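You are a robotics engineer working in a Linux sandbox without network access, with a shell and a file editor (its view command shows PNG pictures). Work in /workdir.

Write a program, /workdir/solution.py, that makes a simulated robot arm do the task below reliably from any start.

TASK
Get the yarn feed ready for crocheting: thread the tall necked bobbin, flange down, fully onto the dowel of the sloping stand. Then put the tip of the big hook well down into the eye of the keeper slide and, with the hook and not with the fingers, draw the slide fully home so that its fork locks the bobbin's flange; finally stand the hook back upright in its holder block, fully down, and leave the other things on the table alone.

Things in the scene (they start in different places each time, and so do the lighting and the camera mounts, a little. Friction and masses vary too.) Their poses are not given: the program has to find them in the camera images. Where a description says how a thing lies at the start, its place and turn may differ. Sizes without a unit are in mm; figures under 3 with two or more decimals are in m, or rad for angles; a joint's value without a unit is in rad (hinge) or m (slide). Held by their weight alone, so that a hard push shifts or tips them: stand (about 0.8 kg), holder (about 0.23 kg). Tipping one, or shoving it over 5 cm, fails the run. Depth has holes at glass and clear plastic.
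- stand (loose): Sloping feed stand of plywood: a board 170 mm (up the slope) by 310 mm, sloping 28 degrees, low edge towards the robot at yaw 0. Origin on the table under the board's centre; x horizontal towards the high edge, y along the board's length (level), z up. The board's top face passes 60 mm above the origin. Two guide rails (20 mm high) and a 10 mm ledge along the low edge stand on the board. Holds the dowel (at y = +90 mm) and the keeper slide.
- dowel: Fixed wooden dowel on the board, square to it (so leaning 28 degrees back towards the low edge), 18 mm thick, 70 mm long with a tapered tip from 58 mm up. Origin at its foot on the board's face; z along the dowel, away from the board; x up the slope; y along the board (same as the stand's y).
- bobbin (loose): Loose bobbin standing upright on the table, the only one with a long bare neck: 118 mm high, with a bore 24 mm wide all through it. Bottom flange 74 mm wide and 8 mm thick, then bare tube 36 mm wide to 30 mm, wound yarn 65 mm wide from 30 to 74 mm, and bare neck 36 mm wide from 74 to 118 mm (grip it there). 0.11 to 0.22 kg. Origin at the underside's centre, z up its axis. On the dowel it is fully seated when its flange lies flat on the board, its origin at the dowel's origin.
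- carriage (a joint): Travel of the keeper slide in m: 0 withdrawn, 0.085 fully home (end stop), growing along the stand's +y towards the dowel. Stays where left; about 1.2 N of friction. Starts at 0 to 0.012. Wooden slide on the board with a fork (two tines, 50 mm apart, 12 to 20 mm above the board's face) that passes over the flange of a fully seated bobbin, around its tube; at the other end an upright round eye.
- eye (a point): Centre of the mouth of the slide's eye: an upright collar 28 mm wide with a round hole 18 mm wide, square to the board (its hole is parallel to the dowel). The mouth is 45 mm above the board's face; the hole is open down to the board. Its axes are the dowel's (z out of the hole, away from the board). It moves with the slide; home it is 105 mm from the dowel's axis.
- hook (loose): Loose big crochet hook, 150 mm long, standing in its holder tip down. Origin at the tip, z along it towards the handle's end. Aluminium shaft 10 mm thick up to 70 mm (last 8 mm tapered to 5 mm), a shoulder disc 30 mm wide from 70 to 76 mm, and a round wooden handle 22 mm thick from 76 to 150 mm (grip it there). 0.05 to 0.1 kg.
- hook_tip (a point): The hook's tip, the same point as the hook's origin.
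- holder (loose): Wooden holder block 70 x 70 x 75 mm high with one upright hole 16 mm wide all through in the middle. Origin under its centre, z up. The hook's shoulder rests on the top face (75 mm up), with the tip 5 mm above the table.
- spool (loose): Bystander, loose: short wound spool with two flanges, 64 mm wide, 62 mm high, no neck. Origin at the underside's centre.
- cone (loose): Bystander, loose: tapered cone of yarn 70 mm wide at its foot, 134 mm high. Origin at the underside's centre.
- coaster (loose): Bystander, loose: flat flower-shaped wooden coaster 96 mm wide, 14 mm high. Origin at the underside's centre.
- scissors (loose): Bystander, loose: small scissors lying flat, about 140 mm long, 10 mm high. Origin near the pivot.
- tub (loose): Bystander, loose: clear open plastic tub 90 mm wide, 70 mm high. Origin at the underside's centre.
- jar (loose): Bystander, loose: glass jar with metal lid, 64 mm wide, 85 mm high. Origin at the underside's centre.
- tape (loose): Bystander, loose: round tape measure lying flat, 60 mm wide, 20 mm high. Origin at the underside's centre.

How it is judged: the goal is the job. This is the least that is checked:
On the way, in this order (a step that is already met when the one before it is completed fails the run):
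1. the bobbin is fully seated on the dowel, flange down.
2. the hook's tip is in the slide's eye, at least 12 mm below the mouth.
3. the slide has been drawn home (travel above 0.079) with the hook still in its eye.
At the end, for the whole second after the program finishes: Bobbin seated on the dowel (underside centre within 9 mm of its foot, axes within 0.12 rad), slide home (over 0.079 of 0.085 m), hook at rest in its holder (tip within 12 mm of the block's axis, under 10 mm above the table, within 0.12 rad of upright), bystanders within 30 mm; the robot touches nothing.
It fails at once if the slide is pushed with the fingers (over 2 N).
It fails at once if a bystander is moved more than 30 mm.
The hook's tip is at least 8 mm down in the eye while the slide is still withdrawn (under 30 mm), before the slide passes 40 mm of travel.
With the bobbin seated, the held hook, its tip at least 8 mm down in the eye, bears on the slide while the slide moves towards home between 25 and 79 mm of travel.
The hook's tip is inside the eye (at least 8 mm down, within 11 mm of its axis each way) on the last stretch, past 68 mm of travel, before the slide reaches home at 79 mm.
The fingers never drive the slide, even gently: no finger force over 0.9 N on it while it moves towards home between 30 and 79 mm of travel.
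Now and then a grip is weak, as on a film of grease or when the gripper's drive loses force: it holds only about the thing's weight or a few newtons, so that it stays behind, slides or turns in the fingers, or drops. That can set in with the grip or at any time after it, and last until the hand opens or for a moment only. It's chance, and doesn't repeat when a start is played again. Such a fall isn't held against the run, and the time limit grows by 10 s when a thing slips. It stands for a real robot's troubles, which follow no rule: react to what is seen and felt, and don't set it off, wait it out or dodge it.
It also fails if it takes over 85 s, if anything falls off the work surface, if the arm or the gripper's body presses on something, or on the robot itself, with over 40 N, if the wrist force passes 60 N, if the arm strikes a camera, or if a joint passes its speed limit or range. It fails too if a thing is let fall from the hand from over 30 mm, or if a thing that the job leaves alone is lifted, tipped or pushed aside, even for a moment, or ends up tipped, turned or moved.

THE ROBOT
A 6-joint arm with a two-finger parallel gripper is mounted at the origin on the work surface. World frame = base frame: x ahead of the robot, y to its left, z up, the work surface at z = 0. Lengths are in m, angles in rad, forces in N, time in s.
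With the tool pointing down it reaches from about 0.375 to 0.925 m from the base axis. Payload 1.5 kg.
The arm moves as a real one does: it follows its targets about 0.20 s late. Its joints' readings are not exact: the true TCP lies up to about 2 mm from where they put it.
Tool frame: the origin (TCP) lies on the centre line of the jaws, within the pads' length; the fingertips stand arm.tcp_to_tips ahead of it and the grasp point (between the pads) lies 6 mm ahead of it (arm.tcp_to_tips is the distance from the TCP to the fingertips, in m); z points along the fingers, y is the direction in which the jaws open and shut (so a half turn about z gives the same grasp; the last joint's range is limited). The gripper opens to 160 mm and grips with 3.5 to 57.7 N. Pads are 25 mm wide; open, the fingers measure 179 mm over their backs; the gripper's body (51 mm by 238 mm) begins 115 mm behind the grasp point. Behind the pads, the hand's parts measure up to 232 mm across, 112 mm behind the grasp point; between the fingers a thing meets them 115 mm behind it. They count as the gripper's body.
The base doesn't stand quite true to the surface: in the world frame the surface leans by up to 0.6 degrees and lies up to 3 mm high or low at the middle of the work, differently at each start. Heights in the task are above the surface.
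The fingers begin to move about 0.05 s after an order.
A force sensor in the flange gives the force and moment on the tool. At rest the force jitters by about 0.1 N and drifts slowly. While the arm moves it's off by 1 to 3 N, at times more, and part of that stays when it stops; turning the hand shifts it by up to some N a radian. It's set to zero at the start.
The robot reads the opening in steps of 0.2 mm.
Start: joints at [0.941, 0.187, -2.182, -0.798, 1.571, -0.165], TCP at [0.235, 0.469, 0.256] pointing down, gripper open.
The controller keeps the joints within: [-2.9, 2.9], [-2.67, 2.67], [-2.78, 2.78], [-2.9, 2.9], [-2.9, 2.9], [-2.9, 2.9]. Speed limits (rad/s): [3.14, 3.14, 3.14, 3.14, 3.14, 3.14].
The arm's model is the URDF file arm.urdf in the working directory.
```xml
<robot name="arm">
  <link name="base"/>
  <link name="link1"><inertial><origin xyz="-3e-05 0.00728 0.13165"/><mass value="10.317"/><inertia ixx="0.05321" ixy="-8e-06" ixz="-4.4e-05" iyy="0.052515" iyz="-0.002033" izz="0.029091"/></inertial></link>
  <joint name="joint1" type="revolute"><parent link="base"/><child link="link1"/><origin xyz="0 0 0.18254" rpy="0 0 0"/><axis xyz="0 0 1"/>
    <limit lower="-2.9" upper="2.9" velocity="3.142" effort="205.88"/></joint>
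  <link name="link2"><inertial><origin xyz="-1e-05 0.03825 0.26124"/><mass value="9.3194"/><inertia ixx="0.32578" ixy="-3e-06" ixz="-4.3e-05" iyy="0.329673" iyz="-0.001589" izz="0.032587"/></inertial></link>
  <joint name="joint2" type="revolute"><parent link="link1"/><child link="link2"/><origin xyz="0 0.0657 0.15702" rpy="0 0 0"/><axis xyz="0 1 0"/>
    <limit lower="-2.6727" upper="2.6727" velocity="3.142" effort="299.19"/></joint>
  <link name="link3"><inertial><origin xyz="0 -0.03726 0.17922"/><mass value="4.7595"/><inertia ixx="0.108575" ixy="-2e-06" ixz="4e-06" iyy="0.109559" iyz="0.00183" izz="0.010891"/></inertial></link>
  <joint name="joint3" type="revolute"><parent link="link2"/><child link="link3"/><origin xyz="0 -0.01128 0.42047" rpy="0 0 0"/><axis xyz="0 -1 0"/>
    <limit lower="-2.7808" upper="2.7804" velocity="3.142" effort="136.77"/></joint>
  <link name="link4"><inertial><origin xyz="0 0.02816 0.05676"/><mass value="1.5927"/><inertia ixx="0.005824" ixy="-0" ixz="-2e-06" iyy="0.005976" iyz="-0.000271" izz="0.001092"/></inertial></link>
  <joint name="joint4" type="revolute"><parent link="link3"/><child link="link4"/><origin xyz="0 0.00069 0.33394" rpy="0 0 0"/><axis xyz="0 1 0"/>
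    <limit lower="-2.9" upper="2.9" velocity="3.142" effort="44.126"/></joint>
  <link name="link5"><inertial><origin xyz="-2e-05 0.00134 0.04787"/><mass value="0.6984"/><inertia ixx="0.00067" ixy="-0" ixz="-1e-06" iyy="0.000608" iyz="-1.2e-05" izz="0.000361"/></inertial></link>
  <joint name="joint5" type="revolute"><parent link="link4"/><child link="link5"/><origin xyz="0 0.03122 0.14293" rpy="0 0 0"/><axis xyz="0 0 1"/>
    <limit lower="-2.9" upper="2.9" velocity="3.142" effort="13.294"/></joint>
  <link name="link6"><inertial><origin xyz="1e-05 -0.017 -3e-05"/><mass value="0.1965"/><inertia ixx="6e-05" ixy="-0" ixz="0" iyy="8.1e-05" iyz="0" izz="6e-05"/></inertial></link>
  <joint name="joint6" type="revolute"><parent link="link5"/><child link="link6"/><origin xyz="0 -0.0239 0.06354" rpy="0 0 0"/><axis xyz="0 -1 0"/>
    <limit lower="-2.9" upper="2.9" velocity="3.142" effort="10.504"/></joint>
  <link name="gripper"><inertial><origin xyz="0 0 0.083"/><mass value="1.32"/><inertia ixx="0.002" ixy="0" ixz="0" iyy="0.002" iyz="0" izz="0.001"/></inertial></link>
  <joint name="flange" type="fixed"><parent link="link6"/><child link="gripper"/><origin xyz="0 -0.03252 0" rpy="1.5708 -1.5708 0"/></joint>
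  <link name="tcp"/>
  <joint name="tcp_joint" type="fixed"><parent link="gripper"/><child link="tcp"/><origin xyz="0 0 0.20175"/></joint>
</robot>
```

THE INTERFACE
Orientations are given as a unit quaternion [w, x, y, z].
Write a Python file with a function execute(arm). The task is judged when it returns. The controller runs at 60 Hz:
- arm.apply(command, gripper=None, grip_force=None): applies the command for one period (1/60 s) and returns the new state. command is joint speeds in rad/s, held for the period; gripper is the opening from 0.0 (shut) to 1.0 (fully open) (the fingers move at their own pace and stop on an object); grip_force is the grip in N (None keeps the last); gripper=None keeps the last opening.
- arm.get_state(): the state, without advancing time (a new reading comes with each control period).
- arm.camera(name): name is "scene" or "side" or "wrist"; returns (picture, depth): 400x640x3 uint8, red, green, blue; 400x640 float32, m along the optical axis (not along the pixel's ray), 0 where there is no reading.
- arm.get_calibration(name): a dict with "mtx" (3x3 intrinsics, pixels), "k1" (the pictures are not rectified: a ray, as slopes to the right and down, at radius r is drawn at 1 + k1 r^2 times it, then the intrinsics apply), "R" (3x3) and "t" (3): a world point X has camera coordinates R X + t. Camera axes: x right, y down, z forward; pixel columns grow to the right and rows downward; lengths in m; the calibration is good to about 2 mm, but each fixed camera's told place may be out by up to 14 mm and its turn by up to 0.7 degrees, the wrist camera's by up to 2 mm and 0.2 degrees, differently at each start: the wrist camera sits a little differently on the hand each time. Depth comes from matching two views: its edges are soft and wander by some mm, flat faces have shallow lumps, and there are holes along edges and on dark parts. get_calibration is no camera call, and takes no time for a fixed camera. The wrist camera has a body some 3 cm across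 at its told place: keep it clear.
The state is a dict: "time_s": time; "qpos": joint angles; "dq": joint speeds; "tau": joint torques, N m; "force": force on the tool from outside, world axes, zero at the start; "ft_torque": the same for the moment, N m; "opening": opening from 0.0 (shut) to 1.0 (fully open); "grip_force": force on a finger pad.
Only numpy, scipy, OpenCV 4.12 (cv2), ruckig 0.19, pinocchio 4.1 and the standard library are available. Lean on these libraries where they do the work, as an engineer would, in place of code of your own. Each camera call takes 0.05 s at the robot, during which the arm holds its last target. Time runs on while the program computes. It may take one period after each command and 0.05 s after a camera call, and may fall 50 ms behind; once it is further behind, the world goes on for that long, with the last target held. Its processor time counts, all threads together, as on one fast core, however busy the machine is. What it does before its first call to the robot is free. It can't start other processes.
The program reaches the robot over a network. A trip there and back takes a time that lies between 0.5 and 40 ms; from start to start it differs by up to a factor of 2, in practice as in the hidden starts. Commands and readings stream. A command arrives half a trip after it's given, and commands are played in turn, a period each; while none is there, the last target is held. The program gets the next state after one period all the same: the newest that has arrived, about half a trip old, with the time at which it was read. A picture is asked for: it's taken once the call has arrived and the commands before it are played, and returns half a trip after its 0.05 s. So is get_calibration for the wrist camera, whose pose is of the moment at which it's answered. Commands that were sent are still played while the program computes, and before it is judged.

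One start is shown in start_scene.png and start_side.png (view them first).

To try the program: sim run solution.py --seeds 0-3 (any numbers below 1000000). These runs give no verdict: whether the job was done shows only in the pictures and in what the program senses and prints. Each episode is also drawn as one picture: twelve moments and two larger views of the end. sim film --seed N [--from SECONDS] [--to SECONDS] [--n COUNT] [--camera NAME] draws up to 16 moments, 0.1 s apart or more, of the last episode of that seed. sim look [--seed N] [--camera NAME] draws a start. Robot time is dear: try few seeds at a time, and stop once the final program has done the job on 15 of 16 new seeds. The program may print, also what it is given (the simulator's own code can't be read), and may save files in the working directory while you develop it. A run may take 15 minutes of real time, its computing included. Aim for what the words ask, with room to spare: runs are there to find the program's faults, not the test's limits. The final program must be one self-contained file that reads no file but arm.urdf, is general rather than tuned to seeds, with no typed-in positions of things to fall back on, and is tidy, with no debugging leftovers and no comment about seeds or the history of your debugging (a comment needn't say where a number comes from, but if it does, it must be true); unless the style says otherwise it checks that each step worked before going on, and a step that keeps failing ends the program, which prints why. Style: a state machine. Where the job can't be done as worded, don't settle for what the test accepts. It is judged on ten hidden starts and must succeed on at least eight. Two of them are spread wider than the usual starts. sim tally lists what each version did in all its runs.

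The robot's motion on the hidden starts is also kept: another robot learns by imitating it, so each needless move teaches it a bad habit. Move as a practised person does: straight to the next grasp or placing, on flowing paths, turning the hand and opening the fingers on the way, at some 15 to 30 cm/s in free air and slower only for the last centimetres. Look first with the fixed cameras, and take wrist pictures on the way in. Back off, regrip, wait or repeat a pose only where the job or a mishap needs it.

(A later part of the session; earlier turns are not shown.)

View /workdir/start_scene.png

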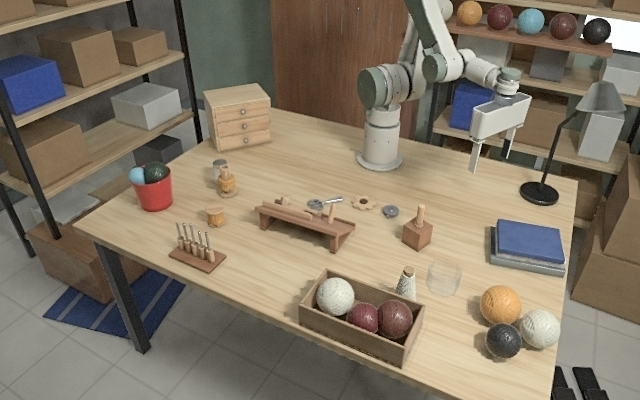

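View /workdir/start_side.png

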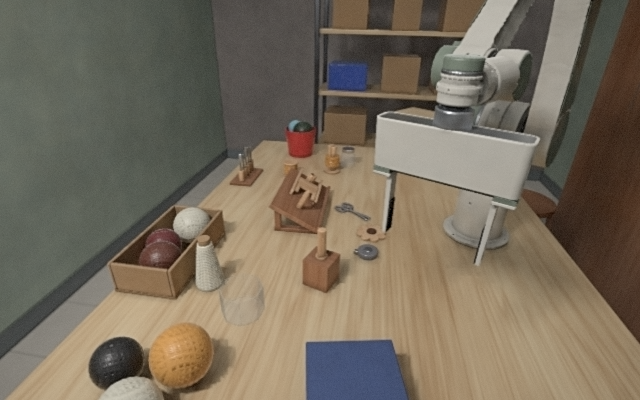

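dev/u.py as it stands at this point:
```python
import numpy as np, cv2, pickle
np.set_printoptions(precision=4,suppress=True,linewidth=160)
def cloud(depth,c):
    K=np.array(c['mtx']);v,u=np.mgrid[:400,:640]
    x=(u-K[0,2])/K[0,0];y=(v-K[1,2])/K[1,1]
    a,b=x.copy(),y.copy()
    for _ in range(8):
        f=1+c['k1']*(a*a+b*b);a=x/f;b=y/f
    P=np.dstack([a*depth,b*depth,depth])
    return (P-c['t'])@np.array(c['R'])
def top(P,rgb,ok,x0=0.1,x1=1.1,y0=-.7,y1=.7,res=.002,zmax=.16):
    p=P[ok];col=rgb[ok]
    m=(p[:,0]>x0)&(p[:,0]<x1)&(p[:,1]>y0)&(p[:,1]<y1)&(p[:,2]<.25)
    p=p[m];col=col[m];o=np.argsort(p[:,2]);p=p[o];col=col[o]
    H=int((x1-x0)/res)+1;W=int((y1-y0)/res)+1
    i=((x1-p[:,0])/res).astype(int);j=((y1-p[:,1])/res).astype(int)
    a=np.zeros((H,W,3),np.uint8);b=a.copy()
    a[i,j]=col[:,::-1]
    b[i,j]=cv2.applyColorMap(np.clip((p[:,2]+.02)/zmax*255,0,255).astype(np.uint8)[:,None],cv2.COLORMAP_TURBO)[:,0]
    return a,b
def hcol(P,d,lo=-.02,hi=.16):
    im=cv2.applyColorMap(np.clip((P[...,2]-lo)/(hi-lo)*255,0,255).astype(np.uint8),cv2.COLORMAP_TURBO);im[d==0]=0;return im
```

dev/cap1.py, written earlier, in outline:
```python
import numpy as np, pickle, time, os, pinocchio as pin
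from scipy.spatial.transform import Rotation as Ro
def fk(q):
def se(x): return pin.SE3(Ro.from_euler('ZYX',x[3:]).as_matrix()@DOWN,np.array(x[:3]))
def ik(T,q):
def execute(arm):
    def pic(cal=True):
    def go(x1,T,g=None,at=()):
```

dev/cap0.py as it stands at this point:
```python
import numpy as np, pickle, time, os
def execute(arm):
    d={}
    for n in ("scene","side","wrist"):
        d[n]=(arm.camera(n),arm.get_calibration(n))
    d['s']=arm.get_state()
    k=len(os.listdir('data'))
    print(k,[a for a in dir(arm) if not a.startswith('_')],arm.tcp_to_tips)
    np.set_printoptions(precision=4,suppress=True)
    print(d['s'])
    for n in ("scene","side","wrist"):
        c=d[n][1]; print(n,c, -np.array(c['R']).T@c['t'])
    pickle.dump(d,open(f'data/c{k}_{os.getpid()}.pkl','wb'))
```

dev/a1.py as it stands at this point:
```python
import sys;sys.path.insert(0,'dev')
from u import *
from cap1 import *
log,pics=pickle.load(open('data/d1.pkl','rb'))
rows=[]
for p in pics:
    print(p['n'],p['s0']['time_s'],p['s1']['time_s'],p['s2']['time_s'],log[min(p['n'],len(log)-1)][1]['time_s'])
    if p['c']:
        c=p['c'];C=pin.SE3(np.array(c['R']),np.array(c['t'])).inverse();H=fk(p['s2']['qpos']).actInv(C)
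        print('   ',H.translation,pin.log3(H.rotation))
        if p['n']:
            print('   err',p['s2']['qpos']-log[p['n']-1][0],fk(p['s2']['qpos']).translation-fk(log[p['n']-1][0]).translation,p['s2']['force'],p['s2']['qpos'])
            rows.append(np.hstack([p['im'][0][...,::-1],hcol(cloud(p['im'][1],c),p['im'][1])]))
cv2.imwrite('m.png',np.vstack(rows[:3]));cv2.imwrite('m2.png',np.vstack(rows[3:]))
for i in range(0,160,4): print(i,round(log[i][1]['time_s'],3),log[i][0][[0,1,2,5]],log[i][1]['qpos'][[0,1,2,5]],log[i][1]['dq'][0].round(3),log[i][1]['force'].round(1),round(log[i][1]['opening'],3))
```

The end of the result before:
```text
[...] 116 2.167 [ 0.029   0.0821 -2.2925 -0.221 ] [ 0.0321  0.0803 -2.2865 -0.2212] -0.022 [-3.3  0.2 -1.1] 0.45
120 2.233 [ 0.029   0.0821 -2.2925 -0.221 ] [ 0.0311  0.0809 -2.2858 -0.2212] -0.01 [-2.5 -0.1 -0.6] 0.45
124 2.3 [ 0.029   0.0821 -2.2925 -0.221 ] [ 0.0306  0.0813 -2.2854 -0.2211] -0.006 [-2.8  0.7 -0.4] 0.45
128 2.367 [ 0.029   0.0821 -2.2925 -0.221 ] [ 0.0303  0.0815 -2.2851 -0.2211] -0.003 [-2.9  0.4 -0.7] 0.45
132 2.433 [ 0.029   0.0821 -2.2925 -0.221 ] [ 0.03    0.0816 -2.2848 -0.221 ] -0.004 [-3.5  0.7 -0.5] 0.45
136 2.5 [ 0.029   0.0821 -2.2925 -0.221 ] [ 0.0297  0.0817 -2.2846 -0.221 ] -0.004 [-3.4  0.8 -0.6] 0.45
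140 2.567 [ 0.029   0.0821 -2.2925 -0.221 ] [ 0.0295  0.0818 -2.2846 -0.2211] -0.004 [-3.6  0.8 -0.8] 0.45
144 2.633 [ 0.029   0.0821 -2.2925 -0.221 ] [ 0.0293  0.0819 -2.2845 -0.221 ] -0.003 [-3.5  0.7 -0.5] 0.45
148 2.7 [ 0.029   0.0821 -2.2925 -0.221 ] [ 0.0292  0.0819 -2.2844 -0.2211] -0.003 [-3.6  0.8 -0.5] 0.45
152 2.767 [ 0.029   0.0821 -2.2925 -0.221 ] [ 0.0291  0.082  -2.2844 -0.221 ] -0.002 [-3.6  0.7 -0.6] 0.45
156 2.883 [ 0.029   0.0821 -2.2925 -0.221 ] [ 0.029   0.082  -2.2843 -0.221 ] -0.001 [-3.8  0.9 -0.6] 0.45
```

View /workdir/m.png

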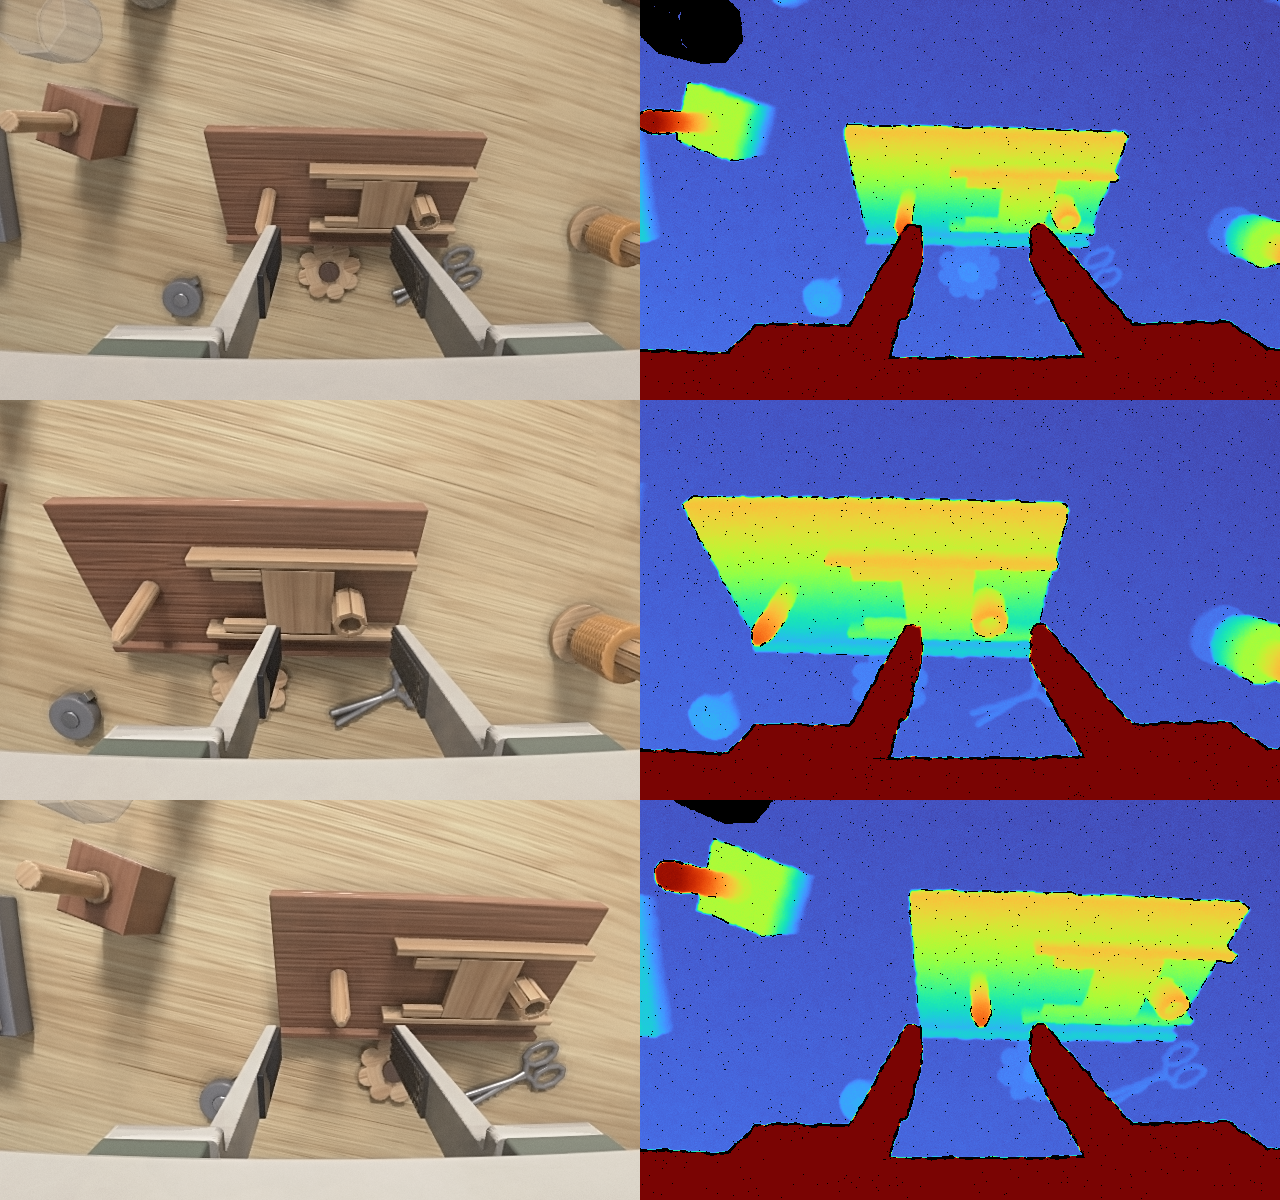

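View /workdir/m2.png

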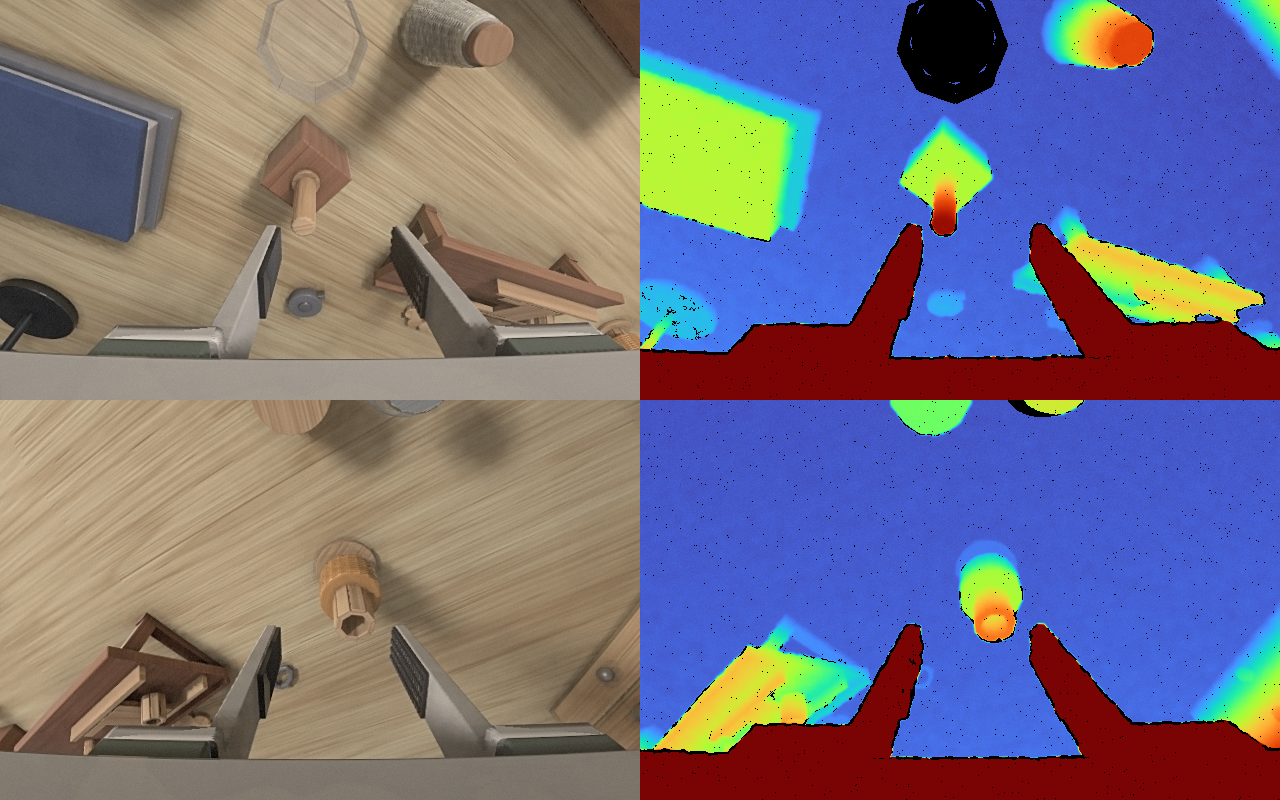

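```bash
cd /workdir; cat > dev/a2.py <<'E'
import sys;sys.path.insert(0,'dev')
from u import *
from cap1 import *
log,pics=pickle.load(open('data/d1.pkl','rb'))
st=[p for p in pics if p['c']]
def plane(p,n,d,tols):
    for t in tols:
        m=abs(p@n-d)<t;c=p[m].mean(0);n=np.linalg.svd(p[m]-c,full_matrices=False)[2][2];n*=np.sign(n[2]);d=n@c
    return n,d,np.std(p[m]@n-d)
out=[]
for k,p in enumerate(st):
    P=cloud(p['im'][1],p['c']);q=P[p['im'][1]>0]
    print('table',plane(q[::5],np.array([0,0,1.]),0,[.015,.006,.003]))
    if k in(1,2,3):
        ok=(p['im'][1]>0.2)&(P[...,2]>.015)&(np.hypot(P[...,0]-.48,P[...,1]-.08)<.2)&(P[...,2]<.14)
        a=.25;n=np.array([-.469*np.cos(a),-.469*np.sin(a),.883])
        q=P[ok];h,e=np.histogram(q@n,100);n,d,s=plane(q,n,e[h.argmax()],[.008,.004,.002,.002]);print('board',n,d,s,np.degrees(np.arccos(n[2])),np.arctan2(-n[1],-n[0]))
        if k==1:
            y=np.cross(n,[0,0,1.]);y/=np.linalg.norm(y);y*=np.sign(y[1]);R=np.c_[np.cross(y,n),y,n];o=np.array([.48,.08,.06]);o=o-n*(n@o-d)
        L=(P-o)@R
        a,b=top(L,p['im'][0],ok,-.11,.11,-.18,.18,.0005,.1)
        a=cv2.dilate(a,np.ones((2,2)));b=cv2.dilate(b,np.ones((2,2)))
        for im in(a,b):
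            for yy in range(-16,17,2): cv2.line(im,(int((.18-yy/100)/.0005),0),(int((.18-yy/100)/.0005),8),(255,255,255));cv2.putText(im,str(yy*10),(int((.18-yy/100)/.0005)-12,20),0,.35,(255,255,255))
            for xx in range(-10,11,2): cv2.line(im,(0,int((.11-xx/100)/.0005)),(8,int((.11-xx/100)/.0005)),(255,255,255));cv2.putText(im,str(xx*10),(10,int((.11-xx/100)/.0005)+4),0,.35,(255,255,255))
        out.append(np.hstack([a,b]))
cv2.imwrite('m.png',np.vstack(out))
cv2.imwrite('m2.png',np.vstack([cv2.resize(st[2]['im'][0][80:280,30:450,::-1],None,fx=3,fy=3,interpolation=cv2.INTER_CUBIC),cv2.resize(st[5]['im'][0][100:300,30:450,::-1],None,fx=3,fy=3,interpolation=cv2.INTER_CUBIC)]))
E
python3 dev/a2.py
```

View /workdir/m.png

View /workdir/m2.png

```text
table (array([0.0126, 0.0033, 0.9999]), np.float64(0.0043352501015789), np.float64(0.0008728771103426161))
table (array([ 0.013 , -0.0008,  0.9999]), np.float64(0.004130389122614231), np.float64(0.0008889235660775293))
board [-0.4433 -0.1046  0.8902] -0.1645583942929506 0.0007625881186022185 27.097067276547623 0.23180557022646336
table (array([ 0.0126, -0.0015,  0.9999]), np.float64(0.0041710115465196556), np.float64(0.0008036834840633084))
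board [-0.444  -0.1063  0.8897] -0.16484710588198215 0.0007083650804747112 27.16387614901972 0.23496419298017143
table (array([ 0.0132, -0.0002,  0.9999]), np.float64(0.0040758456946046505), np.float64(0.0008314290038080274))
board [-0.4439 -0.1046  0.89  ] -0.16509046527758042 0.0007390370315299292 27.13257443764995 0.2313106738897946
table (array([0.0137, 0.0008, 0.9999]), np.float64(0.005962951747185491), np.float64(0.0008688104518651907))
table (array([ 0.0109, -0.0041,  0.9999]), np.float64(0.005935888260005426), np.float64(0.0008327047760118585))
```

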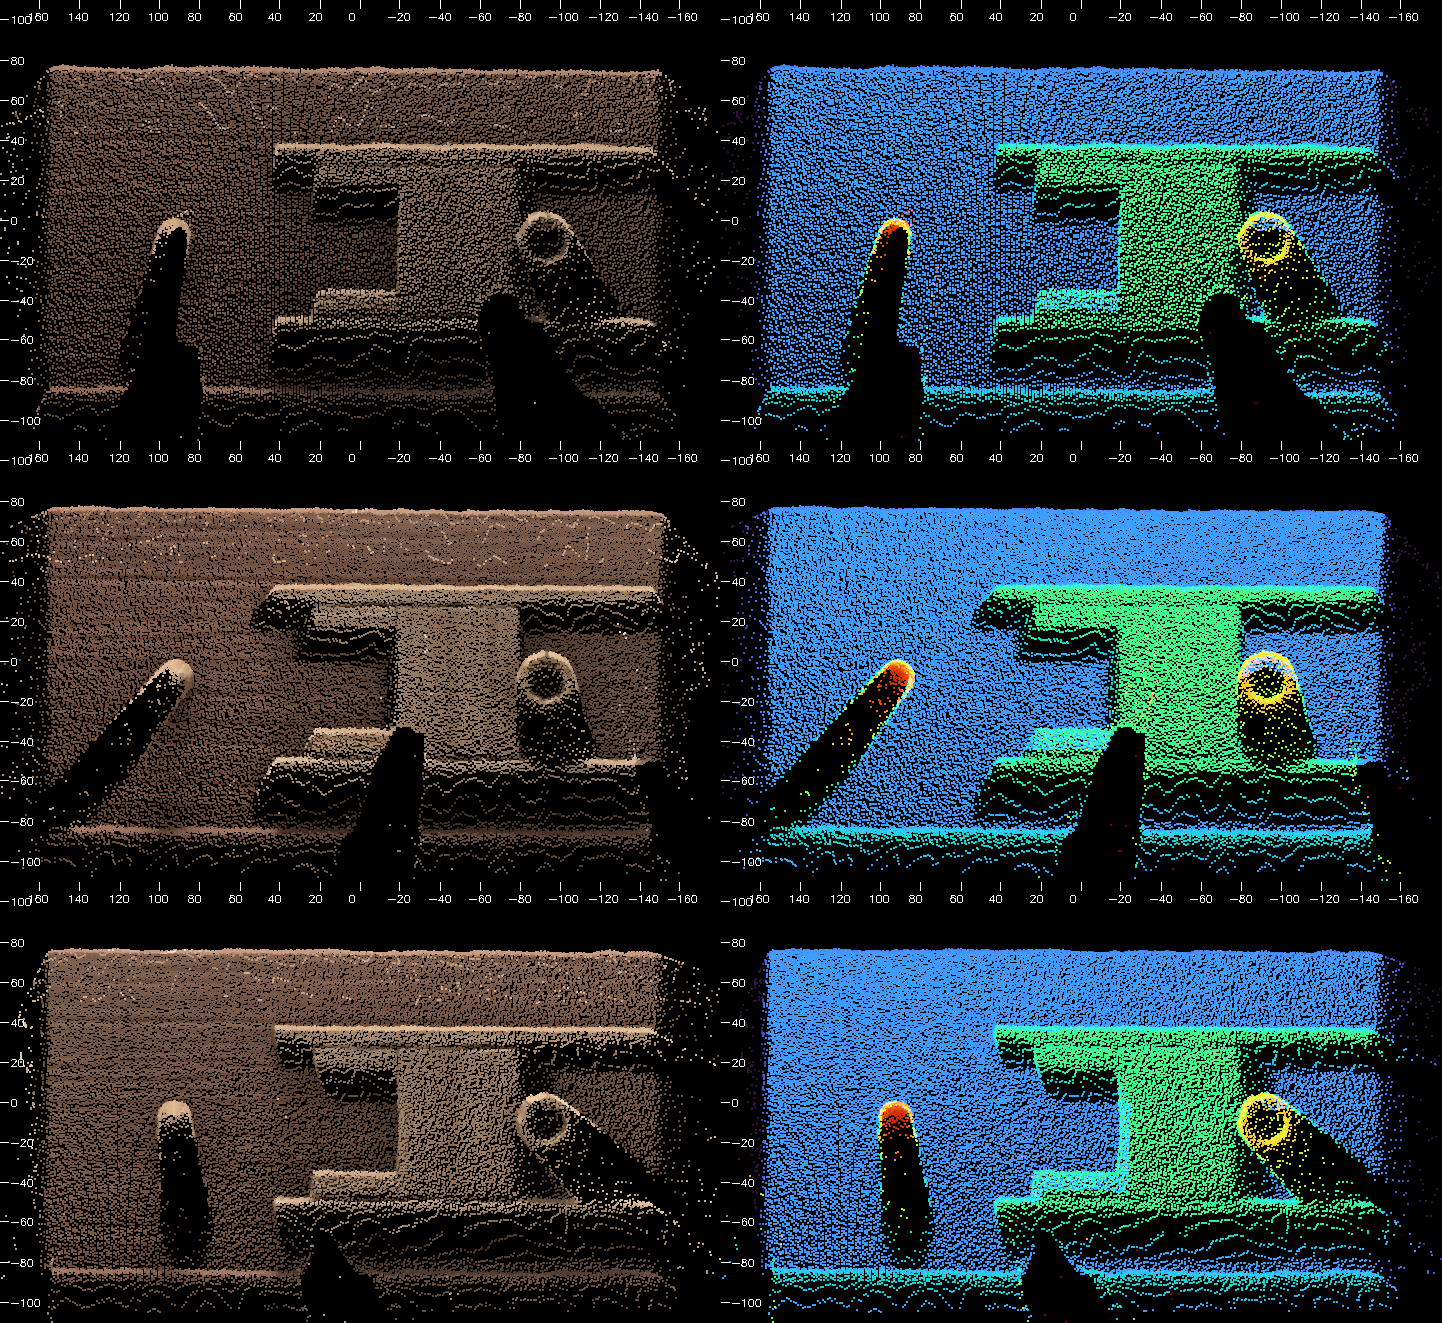

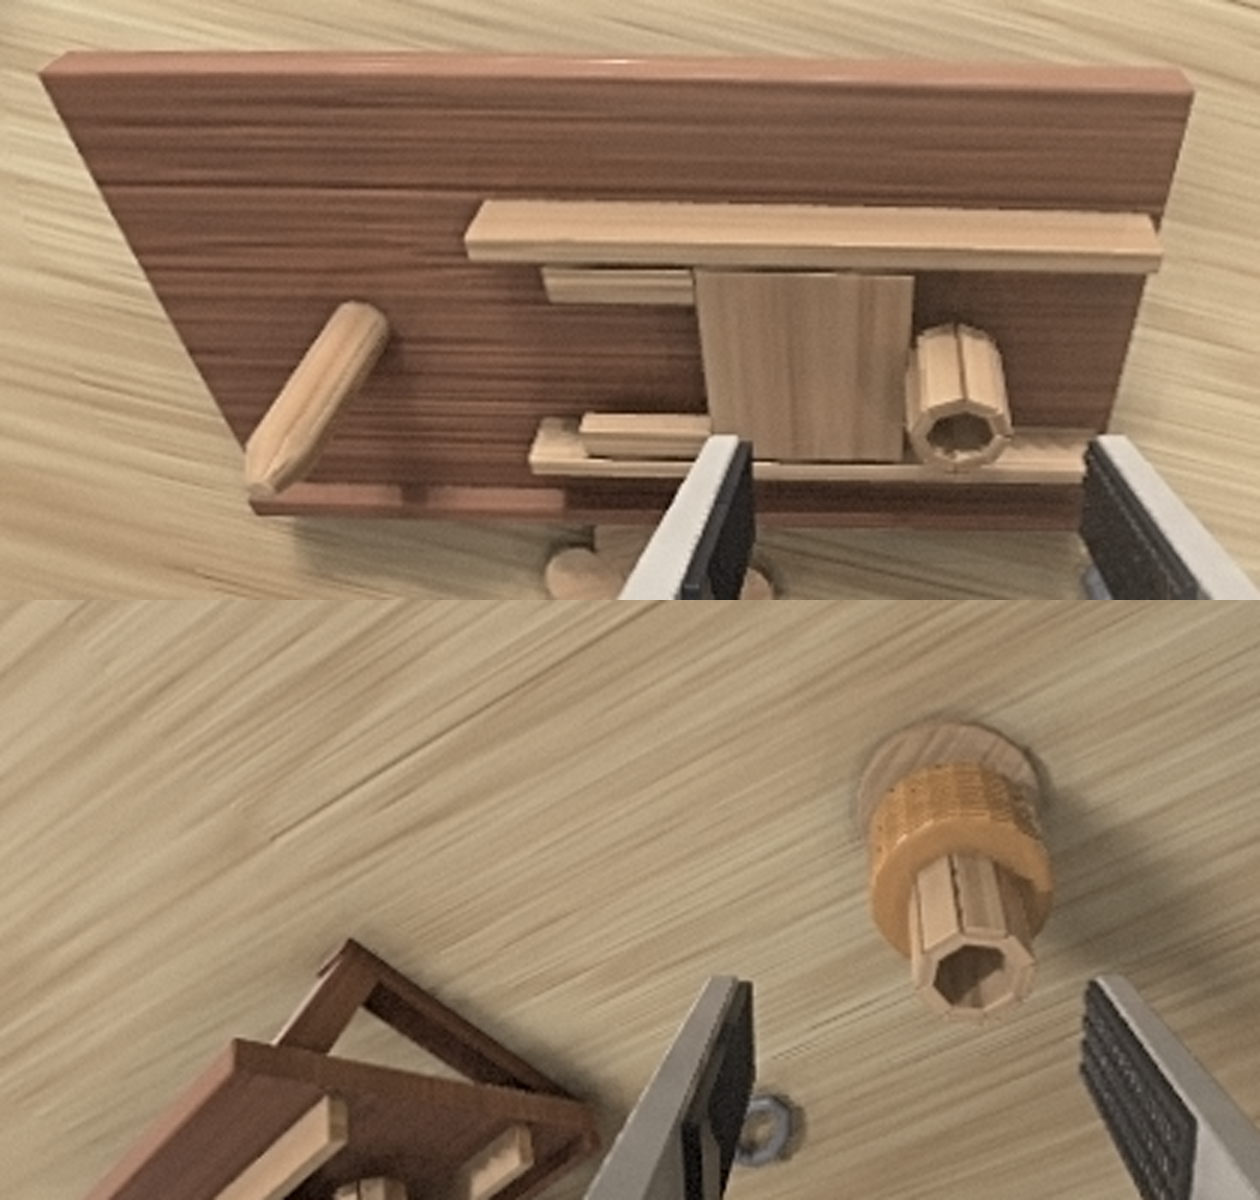

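```bash
cd /workdir; rm data/c*; mkdir -p data/fx; cat > dev/cap0.py <<'E'
import numpy as np, pickle, time, os
def execute(arm):
    d={}
    for n in ("scene","side"):
        d[n]=(arm.camera(n),arm.get_calibration(n))
    d['s']=arm.get_state()
    k=f"{d['scene'][1]['t'][0]:.6f}"
    print(k,np.round(d['s']['qpos'],4),d['s']['time_s'])
    pickle.dump(d,open(f'data/fx/{k}.pkl','wb'))
E
sim run dev/cap0.py --seeds 0-27 > o.txt; python3 - <<'E'
import re,os
t=open('/workdir/o.txt').read()
for s,k,r in re.findall(r'seed (\d+): ran.*?printed:\s+(\S+)(.*?)\n',t,re.S):
    os.rename(f'/workdir/data/fx/{k}.pkl',f'/workdir/data/fx/{int(s):03d}.pkl');print(s,r)
E
cat > dev/a3.py <<'E'
import sys;sys.path.insert(0,'dev')
from u import *
import glob
ims=[pickle.load(open(f,'rb'))['scene'][0][0][130:330,120:520,::-1].copy() for f in sorted(glob.glob('data/fx/*'))]
for i,m in enumerate(ims): cv2.putText(m,str(i),(5,20),0,.6,(0,0,255),2)
cv2.imwrite('m.png',np.vstack([np.hstack(ims[i:i+4]) for i in range(0,28,4)]))
from cap1 import *
from scipy.optimize import least_squares
from scipy.signal import lfilter
log,pics=pickle.load(open('data/d1.pkl','rb'))
t=np.array([s['time_s'] for _,s in log]);Q=np.array([q for q,_ in log]);A=np.array([s['qpos'] for _,s in log])
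tt=np.arange(0,t[-1],1/600);sel=t>3
def res(p):
    u=np.interp(tt-p[0],t,Q[:,0])-Q[0,0]
    for tau in p[1:]:
        a=np.exp(-1/600/tau);u=lfilter([1-a],[1,-a],u)
    return (np.interp(t,tt,u)+Q[0,0]-A[:,0])[sel]
r=least_squares(res,[.08,.07,.04]);print(r.x,abs(r.fun).max())
E
python3 dev/a3.py
```

View /workdir/m.png

```text
0  [ 0.9408  0.1871 -2.1897 -0.7919  1.5709 -0.1652] 0.1083
1  [ 0.9409  0.1871 -2.1898 -0.7919  1.5709 -0.1652] 0.1083
2  [ 0.9408  0.187  -2.1815 -0.7919  1.5709 -0.1652] 0.1083
3  [ 0.9407  0.1871 -2.1896 -0.7919  1.5708 -0.1652] 0.1083
4  [ 0.9408  0.187  -2.1815 -0.7919  1.5709 -0.1652] 0.1083
5  [ 0.9408  0.1925 -2.1897 -0.7917  1.5709 -0.1652] 0.1083
6  [ 0.9409  0.187  -2.1815 -0.7919  1.5709 -0.1652] 0.1083
7  [ 0.9408  0.1926 -2.1897 -0.7917  1.5709 -0.1652] 0.1083
8  [ 0.9408  0.1871 -2.1897 -0.7918  1.5709 -0.1652] 0.1083
9  [ 0.9409  0.1924 -2.1897 -0.7916  1.5709 -0.1652] 0.1083
10  [ 0.9409  0.187  -2.1815 -0.7918  1.5709 -0.1652] 0.1083
11  [ 0.9407  0.1925 -2.1815 -0.792   1.5708 -0.1652] 0.1083
12  [ 0.9407  0.1925 -2.1897 -0.7917  1.5708 -0.1652] 0.1083
13  [ 0.9409  0.1871 -2.1897 -0.7918  1.5709 -0.1652] 0.1083
14  [ 0.9407  0.1925 -2.1897 -0.7916  1.5708 -0.1652] 0.1083
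15  [ 0.9408  0.1925 -2.1815 -0.792   1.5709 -0.1652] 0.1083
16  [ 0.9408  0.1871 -2.1897 -0.7918  1.5709 -0.1652] 0.1083
17  [ 0.9408  0.1926 -2.1897 -0.7917  1.5708 -0.1652] 0.1083
18  [ 0.9407  0.1925 -2.1897 -0.7916  1.5708 -0.1652] 0.1083
19  [ 0.9407  0.1925 -2.1815 -0.7919  1.5708 -0.1652] 0.1083
20  [ 0.9408  0.187  -2.1816 -0.7918  1.5707 -0.1652] 0.1083
21  [ 0.9409  0.187  -2.1815 -0.7918  1.5709 -0.1652] 0.1083
22  [ 0.9408  0.187  -2.1816 -0.7919  1.5709 -0.1652] 0.1083
23  [ 0.9407  0.187  -2.1816 -0.7918  1.5708 -0.1652] 0.1083
24  [ 0.9408  0.1926 -2.1816 -0.7919  1.5708 -0.1652] 0.1083
25  [ 0.9409  0.187  -2.1816 -0.7919  1.571  -0.1652] 0.1083
26  [ 0.9408  0.1871 -2.1898 -0.7919  1.5709 -0.1652] 0.1083
27  [ 0.9408  0.187  -2.1815 -0.7919  1.5708 -0.1652] 0.1083
[0.0725 0.0849 0.0302] 0.001833173976237057
```

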